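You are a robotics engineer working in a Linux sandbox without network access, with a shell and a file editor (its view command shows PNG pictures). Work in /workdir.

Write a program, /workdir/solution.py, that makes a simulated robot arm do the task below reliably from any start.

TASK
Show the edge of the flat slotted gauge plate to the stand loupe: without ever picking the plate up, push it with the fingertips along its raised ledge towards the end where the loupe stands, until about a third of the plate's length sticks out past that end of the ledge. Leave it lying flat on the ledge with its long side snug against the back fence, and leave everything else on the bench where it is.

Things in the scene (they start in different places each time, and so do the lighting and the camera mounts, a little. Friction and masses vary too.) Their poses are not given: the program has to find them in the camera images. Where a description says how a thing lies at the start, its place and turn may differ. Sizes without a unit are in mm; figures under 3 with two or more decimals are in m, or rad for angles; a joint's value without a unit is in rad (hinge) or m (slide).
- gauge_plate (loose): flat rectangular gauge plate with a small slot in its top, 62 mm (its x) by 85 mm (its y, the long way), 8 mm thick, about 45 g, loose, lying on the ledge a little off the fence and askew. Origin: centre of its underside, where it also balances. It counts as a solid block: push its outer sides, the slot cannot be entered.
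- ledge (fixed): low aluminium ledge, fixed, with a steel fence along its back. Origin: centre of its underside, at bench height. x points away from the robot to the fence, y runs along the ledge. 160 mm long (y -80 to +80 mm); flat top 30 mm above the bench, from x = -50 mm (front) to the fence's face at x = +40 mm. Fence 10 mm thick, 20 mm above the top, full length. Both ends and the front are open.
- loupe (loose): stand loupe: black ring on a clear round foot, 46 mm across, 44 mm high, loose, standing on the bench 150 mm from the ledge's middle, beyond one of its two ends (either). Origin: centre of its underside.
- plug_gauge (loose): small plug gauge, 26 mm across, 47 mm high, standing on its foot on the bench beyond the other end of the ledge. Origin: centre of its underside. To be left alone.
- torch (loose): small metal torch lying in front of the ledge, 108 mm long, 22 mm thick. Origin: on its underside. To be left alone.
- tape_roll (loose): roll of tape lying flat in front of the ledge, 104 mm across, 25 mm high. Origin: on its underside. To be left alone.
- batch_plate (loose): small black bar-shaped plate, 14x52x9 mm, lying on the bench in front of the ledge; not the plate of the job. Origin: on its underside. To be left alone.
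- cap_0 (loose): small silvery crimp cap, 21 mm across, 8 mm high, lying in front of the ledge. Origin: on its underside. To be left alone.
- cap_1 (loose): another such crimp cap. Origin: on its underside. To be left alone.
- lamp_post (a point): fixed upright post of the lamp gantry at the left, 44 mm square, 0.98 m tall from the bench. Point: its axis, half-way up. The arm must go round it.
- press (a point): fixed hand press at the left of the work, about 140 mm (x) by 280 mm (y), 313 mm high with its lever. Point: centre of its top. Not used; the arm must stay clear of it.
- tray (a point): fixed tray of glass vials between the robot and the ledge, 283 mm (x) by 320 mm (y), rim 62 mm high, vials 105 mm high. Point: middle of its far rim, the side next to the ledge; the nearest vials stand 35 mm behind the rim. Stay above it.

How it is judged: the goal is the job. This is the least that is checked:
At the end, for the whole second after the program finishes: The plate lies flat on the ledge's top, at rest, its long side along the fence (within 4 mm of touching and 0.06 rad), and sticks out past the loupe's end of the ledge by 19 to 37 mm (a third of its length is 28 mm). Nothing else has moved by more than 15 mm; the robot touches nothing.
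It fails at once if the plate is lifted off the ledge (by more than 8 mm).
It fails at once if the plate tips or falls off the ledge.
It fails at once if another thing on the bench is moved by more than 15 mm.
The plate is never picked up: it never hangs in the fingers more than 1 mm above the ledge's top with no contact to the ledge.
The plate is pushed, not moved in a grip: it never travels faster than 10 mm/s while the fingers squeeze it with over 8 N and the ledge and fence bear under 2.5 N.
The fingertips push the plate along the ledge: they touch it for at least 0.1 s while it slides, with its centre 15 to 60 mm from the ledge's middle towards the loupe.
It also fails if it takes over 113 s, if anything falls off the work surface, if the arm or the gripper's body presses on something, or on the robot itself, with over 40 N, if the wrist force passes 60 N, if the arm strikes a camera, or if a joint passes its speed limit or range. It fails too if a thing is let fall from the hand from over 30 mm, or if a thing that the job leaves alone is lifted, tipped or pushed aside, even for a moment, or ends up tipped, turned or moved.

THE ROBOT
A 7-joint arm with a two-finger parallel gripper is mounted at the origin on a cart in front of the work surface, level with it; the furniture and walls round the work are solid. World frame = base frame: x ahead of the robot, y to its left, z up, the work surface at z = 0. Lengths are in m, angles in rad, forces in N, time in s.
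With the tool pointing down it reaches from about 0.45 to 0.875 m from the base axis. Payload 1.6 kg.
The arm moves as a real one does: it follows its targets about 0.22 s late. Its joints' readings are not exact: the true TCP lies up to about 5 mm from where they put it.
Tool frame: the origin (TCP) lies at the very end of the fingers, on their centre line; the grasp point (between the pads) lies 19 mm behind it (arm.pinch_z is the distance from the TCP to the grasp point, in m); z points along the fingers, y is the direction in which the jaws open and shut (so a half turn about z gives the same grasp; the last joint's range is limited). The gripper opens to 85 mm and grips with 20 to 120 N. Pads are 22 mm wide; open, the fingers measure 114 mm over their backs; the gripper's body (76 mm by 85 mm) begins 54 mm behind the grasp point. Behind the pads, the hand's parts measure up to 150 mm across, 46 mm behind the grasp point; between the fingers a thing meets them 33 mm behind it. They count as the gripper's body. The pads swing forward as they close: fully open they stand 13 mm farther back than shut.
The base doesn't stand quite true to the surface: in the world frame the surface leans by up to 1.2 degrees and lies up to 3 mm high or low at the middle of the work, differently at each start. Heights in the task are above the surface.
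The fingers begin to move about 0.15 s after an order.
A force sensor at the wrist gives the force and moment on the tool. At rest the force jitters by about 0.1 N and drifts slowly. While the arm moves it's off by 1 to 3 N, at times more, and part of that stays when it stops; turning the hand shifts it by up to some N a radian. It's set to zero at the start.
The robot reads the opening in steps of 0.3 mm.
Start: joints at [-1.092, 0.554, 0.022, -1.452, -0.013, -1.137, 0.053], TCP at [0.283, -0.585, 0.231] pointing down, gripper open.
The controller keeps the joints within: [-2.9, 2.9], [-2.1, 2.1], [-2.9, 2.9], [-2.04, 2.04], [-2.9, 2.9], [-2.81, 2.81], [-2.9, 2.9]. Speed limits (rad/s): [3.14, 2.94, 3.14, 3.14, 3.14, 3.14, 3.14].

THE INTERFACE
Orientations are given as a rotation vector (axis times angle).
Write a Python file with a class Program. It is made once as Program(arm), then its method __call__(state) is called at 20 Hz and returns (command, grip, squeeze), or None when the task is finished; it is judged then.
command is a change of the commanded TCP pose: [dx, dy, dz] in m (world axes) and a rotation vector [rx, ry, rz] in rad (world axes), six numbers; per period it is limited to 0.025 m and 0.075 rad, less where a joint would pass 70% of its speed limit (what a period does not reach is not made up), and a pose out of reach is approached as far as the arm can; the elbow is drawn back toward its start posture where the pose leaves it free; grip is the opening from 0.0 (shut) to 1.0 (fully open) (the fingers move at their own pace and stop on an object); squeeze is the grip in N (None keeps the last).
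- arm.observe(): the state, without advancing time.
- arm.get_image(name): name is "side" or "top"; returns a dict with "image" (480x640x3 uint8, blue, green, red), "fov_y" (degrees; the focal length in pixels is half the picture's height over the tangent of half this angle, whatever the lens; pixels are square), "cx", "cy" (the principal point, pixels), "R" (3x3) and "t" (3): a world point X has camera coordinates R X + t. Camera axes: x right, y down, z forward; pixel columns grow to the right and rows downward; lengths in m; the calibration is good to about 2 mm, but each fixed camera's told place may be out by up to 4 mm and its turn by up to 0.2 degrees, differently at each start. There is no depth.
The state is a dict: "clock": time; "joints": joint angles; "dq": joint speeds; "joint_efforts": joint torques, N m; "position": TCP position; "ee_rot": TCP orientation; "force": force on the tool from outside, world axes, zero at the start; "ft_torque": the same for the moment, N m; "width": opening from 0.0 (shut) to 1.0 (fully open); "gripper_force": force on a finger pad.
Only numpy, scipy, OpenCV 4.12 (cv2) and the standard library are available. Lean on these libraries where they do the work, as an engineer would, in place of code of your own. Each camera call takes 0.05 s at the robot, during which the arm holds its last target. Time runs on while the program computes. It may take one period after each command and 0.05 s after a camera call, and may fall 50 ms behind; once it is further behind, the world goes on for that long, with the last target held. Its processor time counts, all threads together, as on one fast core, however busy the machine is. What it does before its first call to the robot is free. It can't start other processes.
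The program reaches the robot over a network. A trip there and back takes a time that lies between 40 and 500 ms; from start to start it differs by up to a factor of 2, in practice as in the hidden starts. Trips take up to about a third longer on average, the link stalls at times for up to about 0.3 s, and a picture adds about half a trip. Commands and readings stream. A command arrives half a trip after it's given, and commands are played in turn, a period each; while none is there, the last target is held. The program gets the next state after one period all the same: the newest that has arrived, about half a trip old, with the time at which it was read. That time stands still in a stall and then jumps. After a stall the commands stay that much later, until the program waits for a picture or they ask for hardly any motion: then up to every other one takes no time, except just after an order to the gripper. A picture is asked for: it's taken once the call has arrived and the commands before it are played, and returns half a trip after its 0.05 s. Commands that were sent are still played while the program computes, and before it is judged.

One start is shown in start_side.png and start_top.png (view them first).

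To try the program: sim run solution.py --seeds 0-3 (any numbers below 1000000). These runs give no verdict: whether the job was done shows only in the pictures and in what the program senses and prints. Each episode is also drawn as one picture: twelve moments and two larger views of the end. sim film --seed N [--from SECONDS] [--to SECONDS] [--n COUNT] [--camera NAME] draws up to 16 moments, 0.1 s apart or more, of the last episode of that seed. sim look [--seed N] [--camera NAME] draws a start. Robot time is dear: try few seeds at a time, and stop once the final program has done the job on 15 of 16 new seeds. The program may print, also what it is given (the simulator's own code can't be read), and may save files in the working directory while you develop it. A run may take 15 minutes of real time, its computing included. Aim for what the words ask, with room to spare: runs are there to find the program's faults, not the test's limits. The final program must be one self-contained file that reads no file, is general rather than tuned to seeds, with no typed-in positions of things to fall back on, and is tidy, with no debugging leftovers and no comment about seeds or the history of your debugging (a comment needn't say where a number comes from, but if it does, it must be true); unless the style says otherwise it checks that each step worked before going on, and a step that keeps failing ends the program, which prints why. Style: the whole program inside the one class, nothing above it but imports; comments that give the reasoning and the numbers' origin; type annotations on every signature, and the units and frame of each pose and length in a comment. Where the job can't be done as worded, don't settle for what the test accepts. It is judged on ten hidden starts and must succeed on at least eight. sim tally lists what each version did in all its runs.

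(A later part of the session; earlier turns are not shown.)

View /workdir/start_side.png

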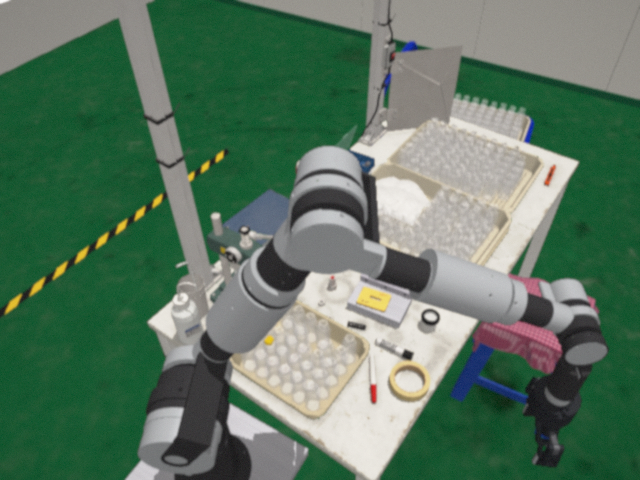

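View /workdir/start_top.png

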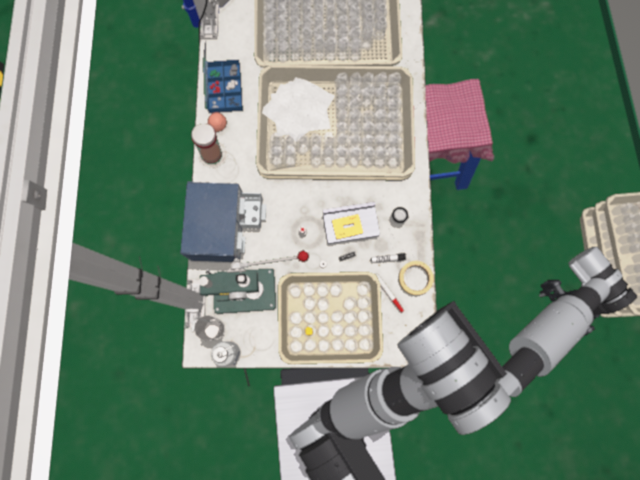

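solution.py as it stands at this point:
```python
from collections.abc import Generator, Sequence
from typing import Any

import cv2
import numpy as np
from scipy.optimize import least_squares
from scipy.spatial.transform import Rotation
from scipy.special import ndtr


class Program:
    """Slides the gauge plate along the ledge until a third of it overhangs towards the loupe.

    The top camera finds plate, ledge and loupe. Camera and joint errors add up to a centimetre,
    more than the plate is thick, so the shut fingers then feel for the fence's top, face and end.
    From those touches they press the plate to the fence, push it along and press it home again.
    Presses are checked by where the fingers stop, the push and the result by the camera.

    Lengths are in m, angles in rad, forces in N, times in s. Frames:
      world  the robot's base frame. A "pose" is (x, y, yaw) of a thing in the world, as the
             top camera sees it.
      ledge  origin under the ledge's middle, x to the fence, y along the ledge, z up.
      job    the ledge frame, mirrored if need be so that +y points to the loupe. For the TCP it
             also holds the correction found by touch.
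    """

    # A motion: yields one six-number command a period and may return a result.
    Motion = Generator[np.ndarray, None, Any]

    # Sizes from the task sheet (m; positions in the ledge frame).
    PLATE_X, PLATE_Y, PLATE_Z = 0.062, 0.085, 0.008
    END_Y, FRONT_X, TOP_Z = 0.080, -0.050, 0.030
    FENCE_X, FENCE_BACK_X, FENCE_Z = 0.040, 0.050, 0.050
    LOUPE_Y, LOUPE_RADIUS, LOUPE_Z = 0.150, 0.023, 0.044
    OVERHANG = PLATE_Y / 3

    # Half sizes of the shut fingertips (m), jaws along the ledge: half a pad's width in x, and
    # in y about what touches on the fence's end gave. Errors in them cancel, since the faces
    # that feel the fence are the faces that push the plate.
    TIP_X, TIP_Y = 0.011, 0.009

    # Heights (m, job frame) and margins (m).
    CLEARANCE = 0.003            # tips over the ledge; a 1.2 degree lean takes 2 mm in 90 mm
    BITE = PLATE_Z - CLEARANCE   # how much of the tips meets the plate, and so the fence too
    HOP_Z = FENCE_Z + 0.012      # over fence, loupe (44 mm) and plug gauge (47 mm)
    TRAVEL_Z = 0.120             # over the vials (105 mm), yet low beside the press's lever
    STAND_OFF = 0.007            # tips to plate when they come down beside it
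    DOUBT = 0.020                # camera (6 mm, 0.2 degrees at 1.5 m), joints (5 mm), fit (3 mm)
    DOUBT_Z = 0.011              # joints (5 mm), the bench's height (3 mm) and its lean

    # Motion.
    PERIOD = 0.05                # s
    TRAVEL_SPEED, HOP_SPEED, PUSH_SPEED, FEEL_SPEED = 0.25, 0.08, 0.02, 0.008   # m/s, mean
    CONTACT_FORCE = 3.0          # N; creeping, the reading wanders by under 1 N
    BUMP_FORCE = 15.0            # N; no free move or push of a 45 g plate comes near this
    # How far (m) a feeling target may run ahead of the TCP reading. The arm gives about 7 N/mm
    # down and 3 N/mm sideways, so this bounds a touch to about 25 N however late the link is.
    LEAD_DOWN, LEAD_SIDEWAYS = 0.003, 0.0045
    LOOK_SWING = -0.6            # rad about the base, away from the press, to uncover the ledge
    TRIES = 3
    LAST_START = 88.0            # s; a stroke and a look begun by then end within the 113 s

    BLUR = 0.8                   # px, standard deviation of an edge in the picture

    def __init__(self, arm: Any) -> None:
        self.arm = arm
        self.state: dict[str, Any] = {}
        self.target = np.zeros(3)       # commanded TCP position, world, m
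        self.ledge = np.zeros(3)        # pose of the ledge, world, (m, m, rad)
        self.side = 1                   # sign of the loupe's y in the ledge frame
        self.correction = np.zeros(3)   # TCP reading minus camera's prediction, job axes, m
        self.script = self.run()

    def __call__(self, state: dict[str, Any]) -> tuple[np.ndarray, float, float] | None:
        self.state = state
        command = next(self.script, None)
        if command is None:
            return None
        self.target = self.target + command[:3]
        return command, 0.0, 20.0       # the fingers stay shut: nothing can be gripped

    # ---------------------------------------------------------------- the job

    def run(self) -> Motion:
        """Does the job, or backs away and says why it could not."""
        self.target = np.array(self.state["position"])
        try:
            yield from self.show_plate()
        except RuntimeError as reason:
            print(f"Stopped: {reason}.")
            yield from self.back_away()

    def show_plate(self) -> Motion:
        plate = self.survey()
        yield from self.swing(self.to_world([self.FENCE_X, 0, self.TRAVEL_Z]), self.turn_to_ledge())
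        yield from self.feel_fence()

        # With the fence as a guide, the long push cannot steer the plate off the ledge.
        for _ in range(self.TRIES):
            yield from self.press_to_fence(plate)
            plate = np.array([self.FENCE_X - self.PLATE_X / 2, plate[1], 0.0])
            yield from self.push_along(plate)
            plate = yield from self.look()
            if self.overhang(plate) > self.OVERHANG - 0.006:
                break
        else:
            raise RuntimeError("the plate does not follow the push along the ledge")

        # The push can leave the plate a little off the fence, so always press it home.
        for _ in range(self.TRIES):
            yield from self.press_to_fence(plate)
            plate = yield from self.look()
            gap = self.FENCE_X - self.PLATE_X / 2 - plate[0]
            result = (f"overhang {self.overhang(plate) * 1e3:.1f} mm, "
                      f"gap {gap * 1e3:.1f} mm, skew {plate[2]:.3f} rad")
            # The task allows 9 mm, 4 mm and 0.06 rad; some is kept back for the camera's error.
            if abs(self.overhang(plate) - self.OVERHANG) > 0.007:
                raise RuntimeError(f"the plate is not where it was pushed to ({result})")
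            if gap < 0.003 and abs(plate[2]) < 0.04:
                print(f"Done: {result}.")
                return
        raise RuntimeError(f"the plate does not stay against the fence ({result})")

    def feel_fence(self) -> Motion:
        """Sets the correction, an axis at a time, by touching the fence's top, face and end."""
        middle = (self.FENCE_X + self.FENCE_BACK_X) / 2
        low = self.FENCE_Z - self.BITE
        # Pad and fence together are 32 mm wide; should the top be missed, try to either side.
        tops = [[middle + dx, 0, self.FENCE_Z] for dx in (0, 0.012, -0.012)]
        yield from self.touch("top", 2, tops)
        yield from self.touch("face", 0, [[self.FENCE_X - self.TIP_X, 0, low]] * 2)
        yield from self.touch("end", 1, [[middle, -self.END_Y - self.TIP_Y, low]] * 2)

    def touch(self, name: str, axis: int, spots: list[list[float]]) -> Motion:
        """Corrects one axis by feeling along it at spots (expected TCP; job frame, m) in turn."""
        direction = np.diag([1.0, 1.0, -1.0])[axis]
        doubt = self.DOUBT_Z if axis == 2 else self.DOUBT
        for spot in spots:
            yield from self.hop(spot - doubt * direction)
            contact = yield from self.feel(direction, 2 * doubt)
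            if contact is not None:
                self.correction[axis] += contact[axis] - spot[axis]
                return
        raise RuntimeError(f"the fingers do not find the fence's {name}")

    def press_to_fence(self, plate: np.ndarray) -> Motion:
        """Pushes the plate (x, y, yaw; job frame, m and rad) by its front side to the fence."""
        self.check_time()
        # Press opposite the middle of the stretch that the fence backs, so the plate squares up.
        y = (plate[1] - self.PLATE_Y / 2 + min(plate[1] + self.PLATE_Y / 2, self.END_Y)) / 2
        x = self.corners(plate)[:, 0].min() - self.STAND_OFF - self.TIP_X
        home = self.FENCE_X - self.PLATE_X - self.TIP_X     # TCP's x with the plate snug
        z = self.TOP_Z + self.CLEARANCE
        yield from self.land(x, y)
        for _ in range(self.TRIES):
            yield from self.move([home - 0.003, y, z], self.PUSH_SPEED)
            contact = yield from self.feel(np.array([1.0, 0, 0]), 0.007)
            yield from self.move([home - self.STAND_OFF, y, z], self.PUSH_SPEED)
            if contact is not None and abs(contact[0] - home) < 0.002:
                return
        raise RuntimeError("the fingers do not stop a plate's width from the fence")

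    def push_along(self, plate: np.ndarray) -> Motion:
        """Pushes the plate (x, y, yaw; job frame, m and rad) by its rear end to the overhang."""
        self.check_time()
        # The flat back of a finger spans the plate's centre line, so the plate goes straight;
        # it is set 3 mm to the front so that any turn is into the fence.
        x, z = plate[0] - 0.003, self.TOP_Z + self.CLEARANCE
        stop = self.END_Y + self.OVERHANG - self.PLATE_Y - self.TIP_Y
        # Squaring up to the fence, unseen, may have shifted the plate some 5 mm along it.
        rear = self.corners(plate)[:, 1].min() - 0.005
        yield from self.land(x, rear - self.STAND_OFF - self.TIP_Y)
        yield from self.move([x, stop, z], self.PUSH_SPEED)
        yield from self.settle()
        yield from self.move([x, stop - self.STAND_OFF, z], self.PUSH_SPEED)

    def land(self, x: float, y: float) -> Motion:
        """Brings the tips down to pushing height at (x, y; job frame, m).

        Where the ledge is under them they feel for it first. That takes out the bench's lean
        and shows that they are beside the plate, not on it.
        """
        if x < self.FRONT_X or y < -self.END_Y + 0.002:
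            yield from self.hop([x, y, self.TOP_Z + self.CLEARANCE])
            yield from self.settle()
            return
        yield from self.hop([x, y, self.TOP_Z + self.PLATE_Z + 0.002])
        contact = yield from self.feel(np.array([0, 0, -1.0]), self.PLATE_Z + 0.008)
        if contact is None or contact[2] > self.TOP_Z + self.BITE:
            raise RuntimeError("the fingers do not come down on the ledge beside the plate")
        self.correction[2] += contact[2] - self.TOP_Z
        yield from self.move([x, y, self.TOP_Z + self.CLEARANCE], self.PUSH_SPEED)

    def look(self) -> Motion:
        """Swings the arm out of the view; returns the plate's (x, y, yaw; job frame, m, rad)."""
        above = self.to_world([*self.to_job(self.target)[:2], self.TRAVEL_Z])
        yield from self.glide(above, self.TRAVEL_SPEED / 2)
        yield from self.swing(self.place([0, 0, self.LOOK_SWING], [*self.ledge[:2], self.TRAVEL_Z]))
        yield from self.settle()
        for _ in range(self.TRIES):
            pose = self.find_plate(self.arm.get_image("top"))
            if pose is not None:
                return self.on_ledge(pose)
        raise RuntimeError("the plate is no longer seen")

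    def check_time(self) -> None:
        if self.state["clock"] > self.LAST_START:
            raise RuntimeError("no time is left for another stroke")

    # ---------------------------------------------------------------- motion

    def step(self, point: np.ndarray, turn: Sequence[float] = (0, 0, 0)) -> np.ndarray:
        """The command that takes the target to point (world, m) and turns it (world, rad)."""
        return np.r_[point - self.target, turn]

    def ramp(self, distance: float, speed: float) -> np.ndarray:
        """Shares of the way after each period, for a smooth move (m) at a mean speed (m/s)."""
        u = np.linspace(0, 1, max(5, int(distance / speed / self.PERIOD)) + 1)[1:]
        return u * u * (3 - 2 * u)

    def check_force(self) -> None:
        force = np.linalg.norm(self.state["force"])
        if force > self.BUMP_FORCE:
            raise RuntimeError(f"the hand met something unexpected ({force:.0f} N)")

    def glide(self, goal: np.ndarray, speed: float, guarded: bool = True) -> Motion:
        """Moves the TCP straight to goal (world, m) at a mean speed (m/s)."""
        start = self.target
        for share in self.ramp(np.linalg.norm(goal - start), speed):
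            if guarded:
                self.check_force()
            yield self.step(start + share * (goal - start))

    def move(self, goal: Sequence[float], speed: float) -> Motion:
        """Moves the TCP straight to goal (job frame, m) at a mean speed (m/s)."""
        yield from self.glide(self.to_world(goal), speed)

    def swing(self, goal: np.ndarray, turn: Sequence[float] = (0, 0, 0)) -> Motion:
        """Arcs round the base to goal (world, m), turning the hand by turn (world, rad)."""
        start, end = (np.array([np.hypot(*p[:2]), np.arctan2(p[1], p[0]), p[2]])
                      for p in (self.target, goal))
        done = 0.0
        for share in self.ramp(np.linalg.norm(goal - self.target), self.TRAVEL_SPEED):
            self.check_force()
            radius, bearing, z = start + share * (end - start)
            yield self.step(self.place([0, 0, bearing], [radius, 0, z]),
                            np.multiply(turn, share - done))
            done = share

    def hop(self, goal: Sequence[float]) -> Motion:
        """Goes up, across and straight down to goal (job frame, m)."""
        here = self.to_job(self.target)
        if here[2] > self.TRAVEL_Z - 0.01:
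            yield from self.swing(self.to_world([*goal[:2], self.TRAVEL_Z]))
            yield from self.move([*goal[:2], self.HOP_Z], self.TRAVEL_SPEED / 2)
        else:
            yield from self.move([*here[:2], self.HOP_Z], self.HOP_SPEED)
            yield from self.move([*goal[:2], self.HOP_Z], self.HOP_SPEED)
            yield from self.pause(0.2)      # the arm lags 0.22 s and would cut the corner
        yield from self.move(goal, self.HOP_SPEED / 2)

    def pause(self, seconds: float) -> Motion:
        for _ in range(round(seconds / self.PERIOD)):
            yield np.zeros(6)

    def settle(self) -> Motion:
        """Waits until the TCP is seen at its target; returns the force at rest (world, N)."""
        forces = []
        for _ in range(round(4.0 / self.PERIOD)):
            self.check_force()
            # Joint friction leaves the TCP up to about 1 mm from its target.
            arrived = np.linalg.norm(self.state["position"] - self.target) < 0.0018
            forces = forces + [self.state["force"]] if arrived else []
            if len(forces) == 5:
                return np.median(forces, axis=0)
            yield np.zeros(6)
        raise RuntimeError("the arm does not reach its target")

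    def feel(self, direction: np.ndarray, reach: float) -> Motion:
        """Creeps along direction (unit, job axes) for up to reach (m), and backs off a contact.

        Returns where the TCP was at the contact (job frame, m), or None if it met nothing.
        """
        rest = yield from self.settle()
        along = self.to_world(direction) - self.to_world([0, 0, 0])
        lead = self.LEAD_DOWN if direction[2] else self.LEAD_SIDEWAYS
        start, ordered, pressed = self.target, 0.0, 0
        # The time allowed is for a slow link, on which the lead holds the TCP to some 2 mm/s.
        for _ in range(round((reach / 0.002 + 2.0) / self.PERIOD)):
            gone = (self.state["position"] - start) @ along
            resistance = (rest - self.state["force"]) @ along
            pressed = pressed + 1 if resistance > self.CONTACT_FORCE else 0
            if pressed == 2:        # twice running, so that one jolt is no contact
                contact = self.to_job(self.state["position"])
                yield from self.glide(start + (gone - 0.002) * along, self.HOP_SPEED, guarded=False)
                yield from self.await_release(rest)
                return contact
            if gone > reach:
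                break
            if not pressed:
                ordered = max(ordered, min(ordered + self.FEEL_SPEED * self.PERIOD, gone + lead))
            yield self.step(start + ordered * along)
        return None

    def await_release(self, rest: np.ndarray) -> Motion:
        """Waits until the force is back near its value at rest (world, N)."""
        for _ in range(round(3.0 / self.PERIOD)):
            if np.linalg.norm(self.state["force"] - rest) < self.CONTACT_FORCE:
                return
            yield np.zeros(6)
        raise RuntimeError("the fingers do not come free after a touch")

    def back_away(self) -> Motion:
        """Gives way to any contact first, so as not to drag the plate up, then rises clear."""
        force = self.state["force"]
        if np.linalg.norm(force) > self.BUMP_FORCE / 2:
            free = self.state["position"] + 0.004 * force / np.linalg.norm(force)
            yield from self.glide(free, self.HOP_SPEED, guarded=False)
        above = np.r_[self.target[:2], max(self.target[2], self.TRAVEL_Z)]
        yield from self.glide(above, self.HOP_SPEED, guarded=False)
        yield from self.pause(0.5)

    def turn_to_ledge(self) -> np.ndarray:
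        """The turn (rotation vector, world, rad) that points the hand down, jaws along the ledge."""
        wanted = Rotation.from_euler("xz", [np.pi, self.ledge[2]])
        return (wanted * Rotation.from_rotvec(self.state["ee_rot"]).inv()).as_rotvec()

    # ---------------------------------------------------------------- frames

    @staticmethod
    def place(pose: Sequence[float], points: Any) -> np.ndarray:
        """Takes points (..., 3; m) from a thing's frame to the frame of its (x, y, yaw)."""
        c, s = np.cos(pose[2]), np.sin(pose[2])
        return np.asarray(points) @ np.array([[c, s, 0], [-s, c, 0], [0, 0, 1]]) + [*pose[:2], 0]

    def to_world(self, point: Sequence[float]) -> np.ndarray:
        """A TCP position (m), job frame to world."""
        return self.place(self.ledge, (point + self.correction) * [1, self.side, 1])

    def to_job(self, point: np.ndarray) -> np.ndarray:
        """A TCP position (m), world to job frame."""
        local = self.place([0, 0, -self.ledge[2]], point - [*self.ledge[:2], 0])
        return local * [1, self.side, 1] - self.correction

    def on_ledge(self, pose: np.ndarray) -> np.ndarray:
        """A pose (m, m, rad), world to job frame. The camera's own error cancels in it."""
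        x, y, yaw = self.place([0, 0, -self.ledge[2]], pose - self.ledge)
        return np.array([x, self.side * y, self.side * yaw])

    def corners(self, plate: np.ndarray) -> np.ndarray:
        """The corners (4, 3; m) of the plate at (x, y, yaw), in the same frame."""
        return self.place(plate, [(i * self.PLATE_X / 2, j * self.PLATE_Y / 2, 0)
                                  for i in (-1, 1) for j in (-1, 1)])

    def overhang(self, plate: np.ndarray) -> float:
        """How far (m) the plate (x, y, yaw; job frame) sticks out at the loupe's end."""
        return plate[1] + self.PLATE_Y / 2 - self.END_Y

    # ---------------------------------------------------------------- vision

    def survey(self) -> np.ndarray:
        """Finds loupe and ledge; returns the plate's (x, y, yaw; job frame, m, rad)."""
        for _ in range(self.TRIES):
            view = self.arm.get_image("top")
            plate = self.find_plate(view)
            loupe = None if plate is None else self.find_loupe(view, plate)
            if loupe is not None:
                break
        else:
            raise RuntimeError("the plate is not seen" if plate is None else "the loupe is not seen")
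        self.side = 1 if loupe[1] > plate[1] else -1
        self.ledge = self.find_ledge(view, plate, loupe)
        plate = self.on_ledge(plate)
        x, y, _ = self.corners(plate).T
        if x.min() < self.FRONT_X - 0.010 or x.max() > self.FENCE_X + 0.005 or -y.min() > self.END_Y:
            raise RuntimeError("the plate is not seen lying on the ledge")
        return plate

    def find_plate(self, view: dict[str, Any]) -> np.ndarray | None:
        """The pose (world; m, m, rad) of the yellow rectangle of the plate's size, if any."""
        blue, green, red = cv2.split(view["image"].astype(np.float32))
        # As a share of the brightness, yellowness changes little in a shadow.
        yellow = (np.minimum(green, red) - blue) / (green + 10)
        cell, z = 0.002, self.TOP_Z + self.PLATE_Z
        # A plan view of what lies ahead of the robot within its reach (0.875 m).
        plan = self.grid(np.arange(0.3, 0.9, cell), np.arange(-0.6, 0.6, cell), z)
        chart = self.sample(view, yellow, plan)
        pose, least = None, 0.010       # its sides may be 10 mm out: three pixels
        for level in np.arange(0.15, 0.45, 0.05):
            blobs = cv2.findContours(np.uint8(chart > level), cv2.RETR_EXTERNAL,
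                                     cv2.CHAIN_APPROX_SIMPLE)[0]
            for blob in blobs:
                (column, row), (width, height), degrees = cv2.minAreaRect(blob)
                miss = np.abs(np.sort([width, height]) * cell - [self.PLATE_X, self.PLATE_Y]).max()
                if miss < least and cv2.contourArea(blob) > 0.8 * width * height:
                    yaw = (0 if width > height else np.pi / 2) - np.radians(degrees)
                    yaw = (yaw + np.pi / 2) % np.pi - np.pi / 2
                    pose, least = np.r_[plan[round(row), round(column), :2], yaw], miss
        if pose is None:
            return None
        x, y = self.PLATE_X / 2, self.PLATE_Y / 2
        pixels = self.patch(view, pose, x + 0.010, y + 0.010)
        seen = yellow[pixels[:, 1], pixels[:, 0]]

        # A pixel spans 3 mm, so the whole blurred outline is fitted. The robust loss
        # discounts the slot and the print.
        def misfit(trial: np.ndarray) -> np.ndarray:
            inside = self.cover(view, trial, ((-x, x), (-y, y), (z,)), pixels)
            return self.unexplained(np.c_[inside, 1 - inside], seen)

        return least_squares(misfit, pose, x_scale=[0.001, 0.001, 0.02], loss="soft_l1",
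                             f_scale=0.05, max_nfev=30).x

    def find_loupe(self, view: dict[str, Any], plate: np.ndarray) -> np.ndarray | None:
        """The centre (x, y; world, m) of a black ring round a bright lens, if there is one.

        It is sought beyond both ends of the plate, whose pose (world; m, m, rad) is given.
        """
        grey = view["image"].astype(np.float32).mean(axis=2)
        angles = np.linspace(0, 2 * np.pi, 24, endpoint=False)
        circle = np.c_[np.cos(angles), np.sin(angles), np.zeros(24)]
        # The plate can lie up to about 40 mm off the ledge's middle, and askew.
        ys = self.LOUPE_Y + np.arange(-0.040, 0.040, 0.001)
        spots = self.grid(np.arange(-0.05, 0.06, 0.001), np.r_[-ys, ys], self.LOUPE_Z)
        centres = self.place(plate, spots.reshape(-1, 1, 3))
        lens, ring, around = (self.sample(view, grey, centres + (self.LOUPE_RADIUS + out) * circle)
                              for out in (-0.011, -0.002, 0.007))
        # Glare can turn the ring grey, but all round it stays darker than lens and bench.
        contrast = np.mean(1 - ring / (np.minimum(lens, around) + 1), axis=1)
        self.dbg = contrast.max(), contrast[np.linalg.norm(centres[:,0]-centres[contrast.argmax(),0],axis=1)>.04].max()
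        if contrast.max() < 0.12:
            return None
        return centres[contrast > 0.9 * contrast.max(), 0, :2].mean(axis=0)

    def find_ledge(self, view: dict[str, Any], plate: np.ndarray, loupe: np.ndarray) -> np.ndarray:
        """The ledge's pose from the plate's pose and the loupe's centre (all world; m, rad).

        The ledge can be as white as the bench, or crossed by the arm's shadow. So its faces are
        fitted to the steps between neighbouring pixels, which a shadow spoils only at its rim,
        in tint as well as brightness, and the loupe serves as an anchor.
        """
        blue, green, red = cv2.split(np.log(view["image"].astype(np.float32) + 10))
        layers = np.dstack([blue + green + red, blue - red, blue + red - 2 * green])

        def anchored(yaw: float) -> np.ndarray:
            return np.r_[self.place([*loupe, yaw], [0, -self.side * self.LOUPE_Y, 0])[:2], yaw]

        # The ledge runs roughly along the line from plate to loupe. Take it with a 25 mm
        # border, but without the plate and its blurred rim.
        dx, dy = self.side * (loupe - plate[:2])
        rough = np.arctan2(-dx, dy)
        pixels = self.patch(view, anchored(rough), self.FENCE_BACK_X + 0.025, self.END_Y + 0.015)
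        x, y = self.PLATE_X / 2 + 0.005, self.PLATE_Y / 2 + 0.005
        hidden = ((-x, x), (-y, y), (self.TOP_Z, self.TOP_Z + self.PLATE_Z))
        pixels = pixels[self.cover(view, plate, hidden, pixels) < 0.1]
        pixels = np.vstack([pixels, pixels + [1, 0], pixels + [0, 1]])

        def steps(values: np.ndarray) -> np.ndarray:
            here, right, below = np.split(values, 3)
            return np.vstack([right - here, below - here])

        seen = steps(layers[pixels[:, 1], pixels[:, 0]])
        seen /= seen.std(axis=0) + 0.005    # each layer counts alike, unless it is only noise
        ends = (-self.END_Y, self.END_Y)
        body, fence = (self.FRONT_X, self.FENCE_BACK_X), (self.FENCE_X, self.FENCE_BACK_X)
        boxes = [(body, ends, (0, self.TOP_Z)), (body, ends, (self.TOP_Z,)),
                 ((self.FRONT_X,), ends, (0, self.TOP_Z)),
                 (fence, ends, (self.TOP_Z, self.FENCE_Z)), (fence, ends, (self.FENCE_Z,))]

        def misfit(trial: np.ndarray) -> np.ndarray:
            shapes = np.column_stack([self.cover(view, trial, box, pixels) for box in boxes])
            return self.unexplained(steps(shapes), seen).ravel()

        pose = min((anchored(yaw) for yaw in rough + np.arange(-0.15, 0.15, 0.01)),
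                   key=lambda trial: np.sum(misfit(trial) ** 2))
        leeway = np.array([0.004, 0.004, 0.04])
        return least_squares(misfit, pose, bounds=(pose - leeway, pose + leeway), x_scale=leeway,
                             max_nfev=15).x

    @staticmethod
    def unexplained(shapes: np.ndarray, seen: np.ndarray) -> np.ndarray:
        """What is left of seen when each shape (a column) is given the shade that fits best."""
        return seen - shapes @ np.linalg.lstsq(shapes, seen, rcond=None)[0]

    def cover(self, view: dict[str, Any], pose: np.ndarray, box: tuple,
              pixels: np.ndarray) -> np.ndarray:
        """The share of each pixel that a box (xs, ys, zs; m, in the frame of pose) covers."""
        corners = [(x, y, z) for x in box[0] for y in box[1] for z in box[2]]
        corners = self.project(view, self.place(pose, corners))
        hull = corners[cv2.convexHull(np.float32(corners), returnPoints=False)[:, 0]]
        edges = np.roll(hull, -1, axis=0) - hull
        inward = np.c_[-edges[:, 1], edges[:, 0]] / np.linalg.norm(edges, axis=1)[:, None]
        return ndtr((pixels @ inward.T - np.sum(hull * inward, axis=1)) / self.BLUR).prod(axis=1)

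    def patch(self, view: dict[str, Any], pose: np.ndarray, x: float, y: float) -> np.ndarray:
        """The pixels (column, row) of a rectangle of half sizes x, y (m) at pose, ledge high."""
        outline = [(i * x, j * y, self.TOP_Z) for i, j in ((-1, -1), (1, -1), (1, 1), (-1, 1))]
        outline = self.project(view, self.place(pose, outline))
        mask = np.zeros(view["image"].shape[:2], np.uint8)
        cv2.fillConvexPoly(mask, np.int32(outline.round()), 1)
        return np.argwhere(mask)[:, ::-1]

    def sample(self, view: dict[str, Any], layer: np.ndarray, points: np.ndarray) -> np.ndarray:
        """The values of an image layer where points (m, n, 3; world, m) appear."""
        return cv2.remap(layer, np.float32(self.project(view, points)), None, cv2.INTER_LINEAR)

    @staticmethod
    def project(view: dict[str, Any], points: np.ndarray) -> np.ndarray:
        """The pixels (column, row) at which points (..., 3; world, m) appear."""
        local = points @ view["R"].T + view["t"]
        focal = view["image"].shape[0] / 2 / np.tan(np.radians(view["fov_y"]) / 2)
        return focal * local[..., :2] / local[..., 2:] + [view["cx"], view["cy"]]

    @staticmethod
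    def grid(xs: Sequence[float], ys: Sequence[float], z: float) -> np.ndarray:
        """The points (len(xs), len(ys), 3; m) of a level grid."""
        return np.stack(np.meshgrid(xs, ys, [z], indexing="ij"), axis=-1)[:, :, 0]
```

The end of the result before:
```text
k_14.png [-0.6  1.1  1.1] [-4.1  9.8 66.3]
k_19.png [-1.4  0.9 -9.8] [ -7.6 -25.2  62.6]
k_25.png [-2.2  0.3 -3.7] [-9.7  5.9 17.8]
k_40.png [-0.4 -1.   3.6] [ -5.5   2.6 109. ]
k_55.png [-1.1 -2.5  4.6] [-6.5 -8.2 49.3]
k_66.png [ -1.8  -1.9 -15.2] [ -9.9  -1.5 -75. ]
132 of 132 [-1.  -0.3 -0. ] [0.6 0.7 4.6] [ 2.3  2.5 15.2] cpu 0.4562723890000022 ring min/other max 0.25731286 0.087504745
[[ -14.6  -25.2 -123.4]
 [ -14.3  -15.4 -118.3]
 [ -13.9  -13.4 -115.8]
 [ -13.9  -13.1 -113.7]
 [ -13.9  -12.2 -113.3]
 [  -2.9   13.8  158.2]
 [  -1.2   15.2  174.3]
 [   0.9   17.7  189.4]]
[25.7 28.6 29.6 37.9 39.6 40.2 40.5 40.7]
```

```bash
cd /workdir; python3 - <<'E'
import re
s=open('solution.py').read()
def rep(a,b):
    global s
    assert s.count(a)==1,a
    s=s.replace(a,b)
s=re.sub(r"        self\.dbg = .*\n","",s)
rep("        if contrast.max() < 0.12:\n","        if contrast.max() < 0.14:       # in trial pictures: loupe over 0.25, all else under 0.09\n")
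rep("""        for _ in range(self.TRIES):
            view = self.arm.get_image("top")
            plate = self.find_plate(view)""","""        for _ in range(self.TRIES):
            view = self.arm.get_image("top")
            plate = self.find_plate(view)""")
rep("""raise RuntimeError("the plate is not seen" if plate is None else "the loupe is not seen")""","""raise RuntimeError(f"the {'plate' if plate is None else 'loupe'} is not seen")""")
rep("""        x, y, _ = self.corners(plate).T
        if x.min() < self.FRONT_X - 0.010 or x.max() > self.FENCE_X + 0.005 or -y.min() > self.END_Y:
""","""        xs = self.corners(plate)[:, 0]
        if xs.min() < self.FRONT_X - 0.010 or xs.max() > self.FENCE_X + 0.005:
""")
rep("""        pose = min((anchored""","""        # Turn the ledge about the loupe, then let the picture have the last few millimetres.
        pose = min((anchored""")
open('solution.py','w').write(s)
E
awk 'length>101{print FILENAME":"FNR}' solution.py; rm data/r_*; cat solution.py devtail.py > dev.py && sim run dev.py --seeds 111,129,132,117
```

```text
seed 111: ran (56.33 s, 0.29 s of it while the program computed)
  peaks (forces smoothed over 0.04 s; joint_speed as a share of its limit): {'wrist_N': 18.41, 'joint_speed': 0.2}
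  printed:
    ledge [ 0.635 -0.065  0.069] -1 plate [ -7.2 -24.5  63.4]
    8.9 feel [ 0  0 -1] [45.2  0.5 52.1]
    15.2 feel [1 0 0] [31.2  0.6 45.7]
    22.2 feel [0 1 0] [ 45.2 -86.8  45.8]
    29.1 feel [1 0 0] [-32.6 -24.   33.7]
    41.0 look [ 7.2 66.5 14.9] 29.0
    48.0 feel [ 0  0 -1] [-42.2  52.5  30.8]
    51.0 feel [1 0 0] [-33.6  52.4  33.7]
    54.0 look [ 7.2 66.4 15.5] 28.9
    Done: overhang 28.9 mm, gap 1.8 mm, skew 0.016 rad.
    data/r_6346_646.pkl
seed 129: ran (52.34 s, 0.42 s of it while the program computed)
  peaks (forces smoothed over 0.04 s; joint_speed as a share of its limit): {'wrist_N': 30.22, 'joint_speed': 0.23}
  printed:
    ledge [ 0.544 -0.114 -0.009] 1 plate [ -4.    8.1 115.2]
    7.0 feel [ 0  0 -1] [45.2 -0.5 51.2]
    13.1 feel [1 0 0] [33.4 -0.5 45.3]
    19.4 feel [0 1 0] [ 45.1 -91.   45.5]
    25.9 feel [1 0 0] [-32.6   7.6  33.2]
    31.6 feel [ 0  0 -1] [  6.2 -55.9  29. ]
    38.7 look [ 8.9 64.7  8.6] 27.2
    44.7 feel [ 0  0 -1] [-40.2  50.6  30.2]
    47.4 feel [1 0 0] [-32.2  50.5  33.3]
    50.3 look [ 9.8 65.1 -7.1] 27.6
    Done: overhang 27.6 mm, gap -0.8 mm, skew -0.007 rad.
    data/r_5441_1135.pkl
seed 132: ran (54.33 s, 0.29 s of it while the program computed)
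  peaks (forces smoothed over 0.04 s; joint_speed as a share of its limit): {'wrist_N': 24.29, 'joint_speed': 0.22}
  printed:
    ledge [ 0.572 -0.118  0.152] 1 plate [ -5.2   3.1 108.3]
    7.0 feel [ 0  0 -1] [45.1 -0.5 53.2]
    12.4 feel [1 0 0] [27.2 -0.5 45.8]
    19.3 feel [0 1 0] [ 45.1 -86.9  45.9]
    26.1 feel [1 0 0] [-32.8   2.7  33.7]
    32.2 feel [ 0  0 -1] [  6.1 -60.9  30.3]
    39.7 look [ 7.9 65.7 10.8] 28.2
    46.4 feel [ 0  0 -1] [-41.5  51.1  29. ]
    49.1 feel [1 0 0] [-32.5  51.   33.7]
    52.2 look [ 8.6 65.9  4.8] 28.4
    Done: overhang 28.4 mm, gap 0.4 mm, skew 0.005 rad.
    data/r_5717_1183.pkl
seed 117: ran (57.31 s, 0.42 s of it while the program computed)
  peaks (forces smoothed over 0.04 s; joint_speed as a share of its limit): {'wrist_N': 20.59, 'joint_speed': 0.21}
  printed:
    ledge [ 0.576 -0.112 -0.059] -1 plate [-9.4  5.8 18.6]
    8.5 feel [ 0  0 -1] [45.2  0.5 48.8]
    14.8 feel [1 0 0] [34.5  0.5 45.8]
    22.3 feel [0 1 0] [ 45.2 -81.   45.8]
    29.1 feel [1 0 0] [-32.9   6.2  33.7]
    35.4 feel [ 0  0 -1] [  6.2 -57.2  30.9]
    42.6 look [ 7.1 66.1 13.7] 28.6
    49.6 feel [ 0  0 -1] [-42.2  52.3  28.6]
    52.4 feel [1 0 0] [-33.1  52.2  33.7]
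    55.1 look [ 7.2 66.1 14. ] 28.6
    Done: overhang 28.6 mm, gap 1.8 mm, skew 0.014 rad.
    data/r_5762_1117.pkl
seed 111 drawn, picture: /workdir/pics/film_24_111.png
seed 117 drawn, picture: /workdir/pics/film_24_117.png
seed 129 drawn, picture: /workdir/pics/film_24_129.png
seed 132 drawn, picture: /workdir/pics/film_24_132.png
4 run
```

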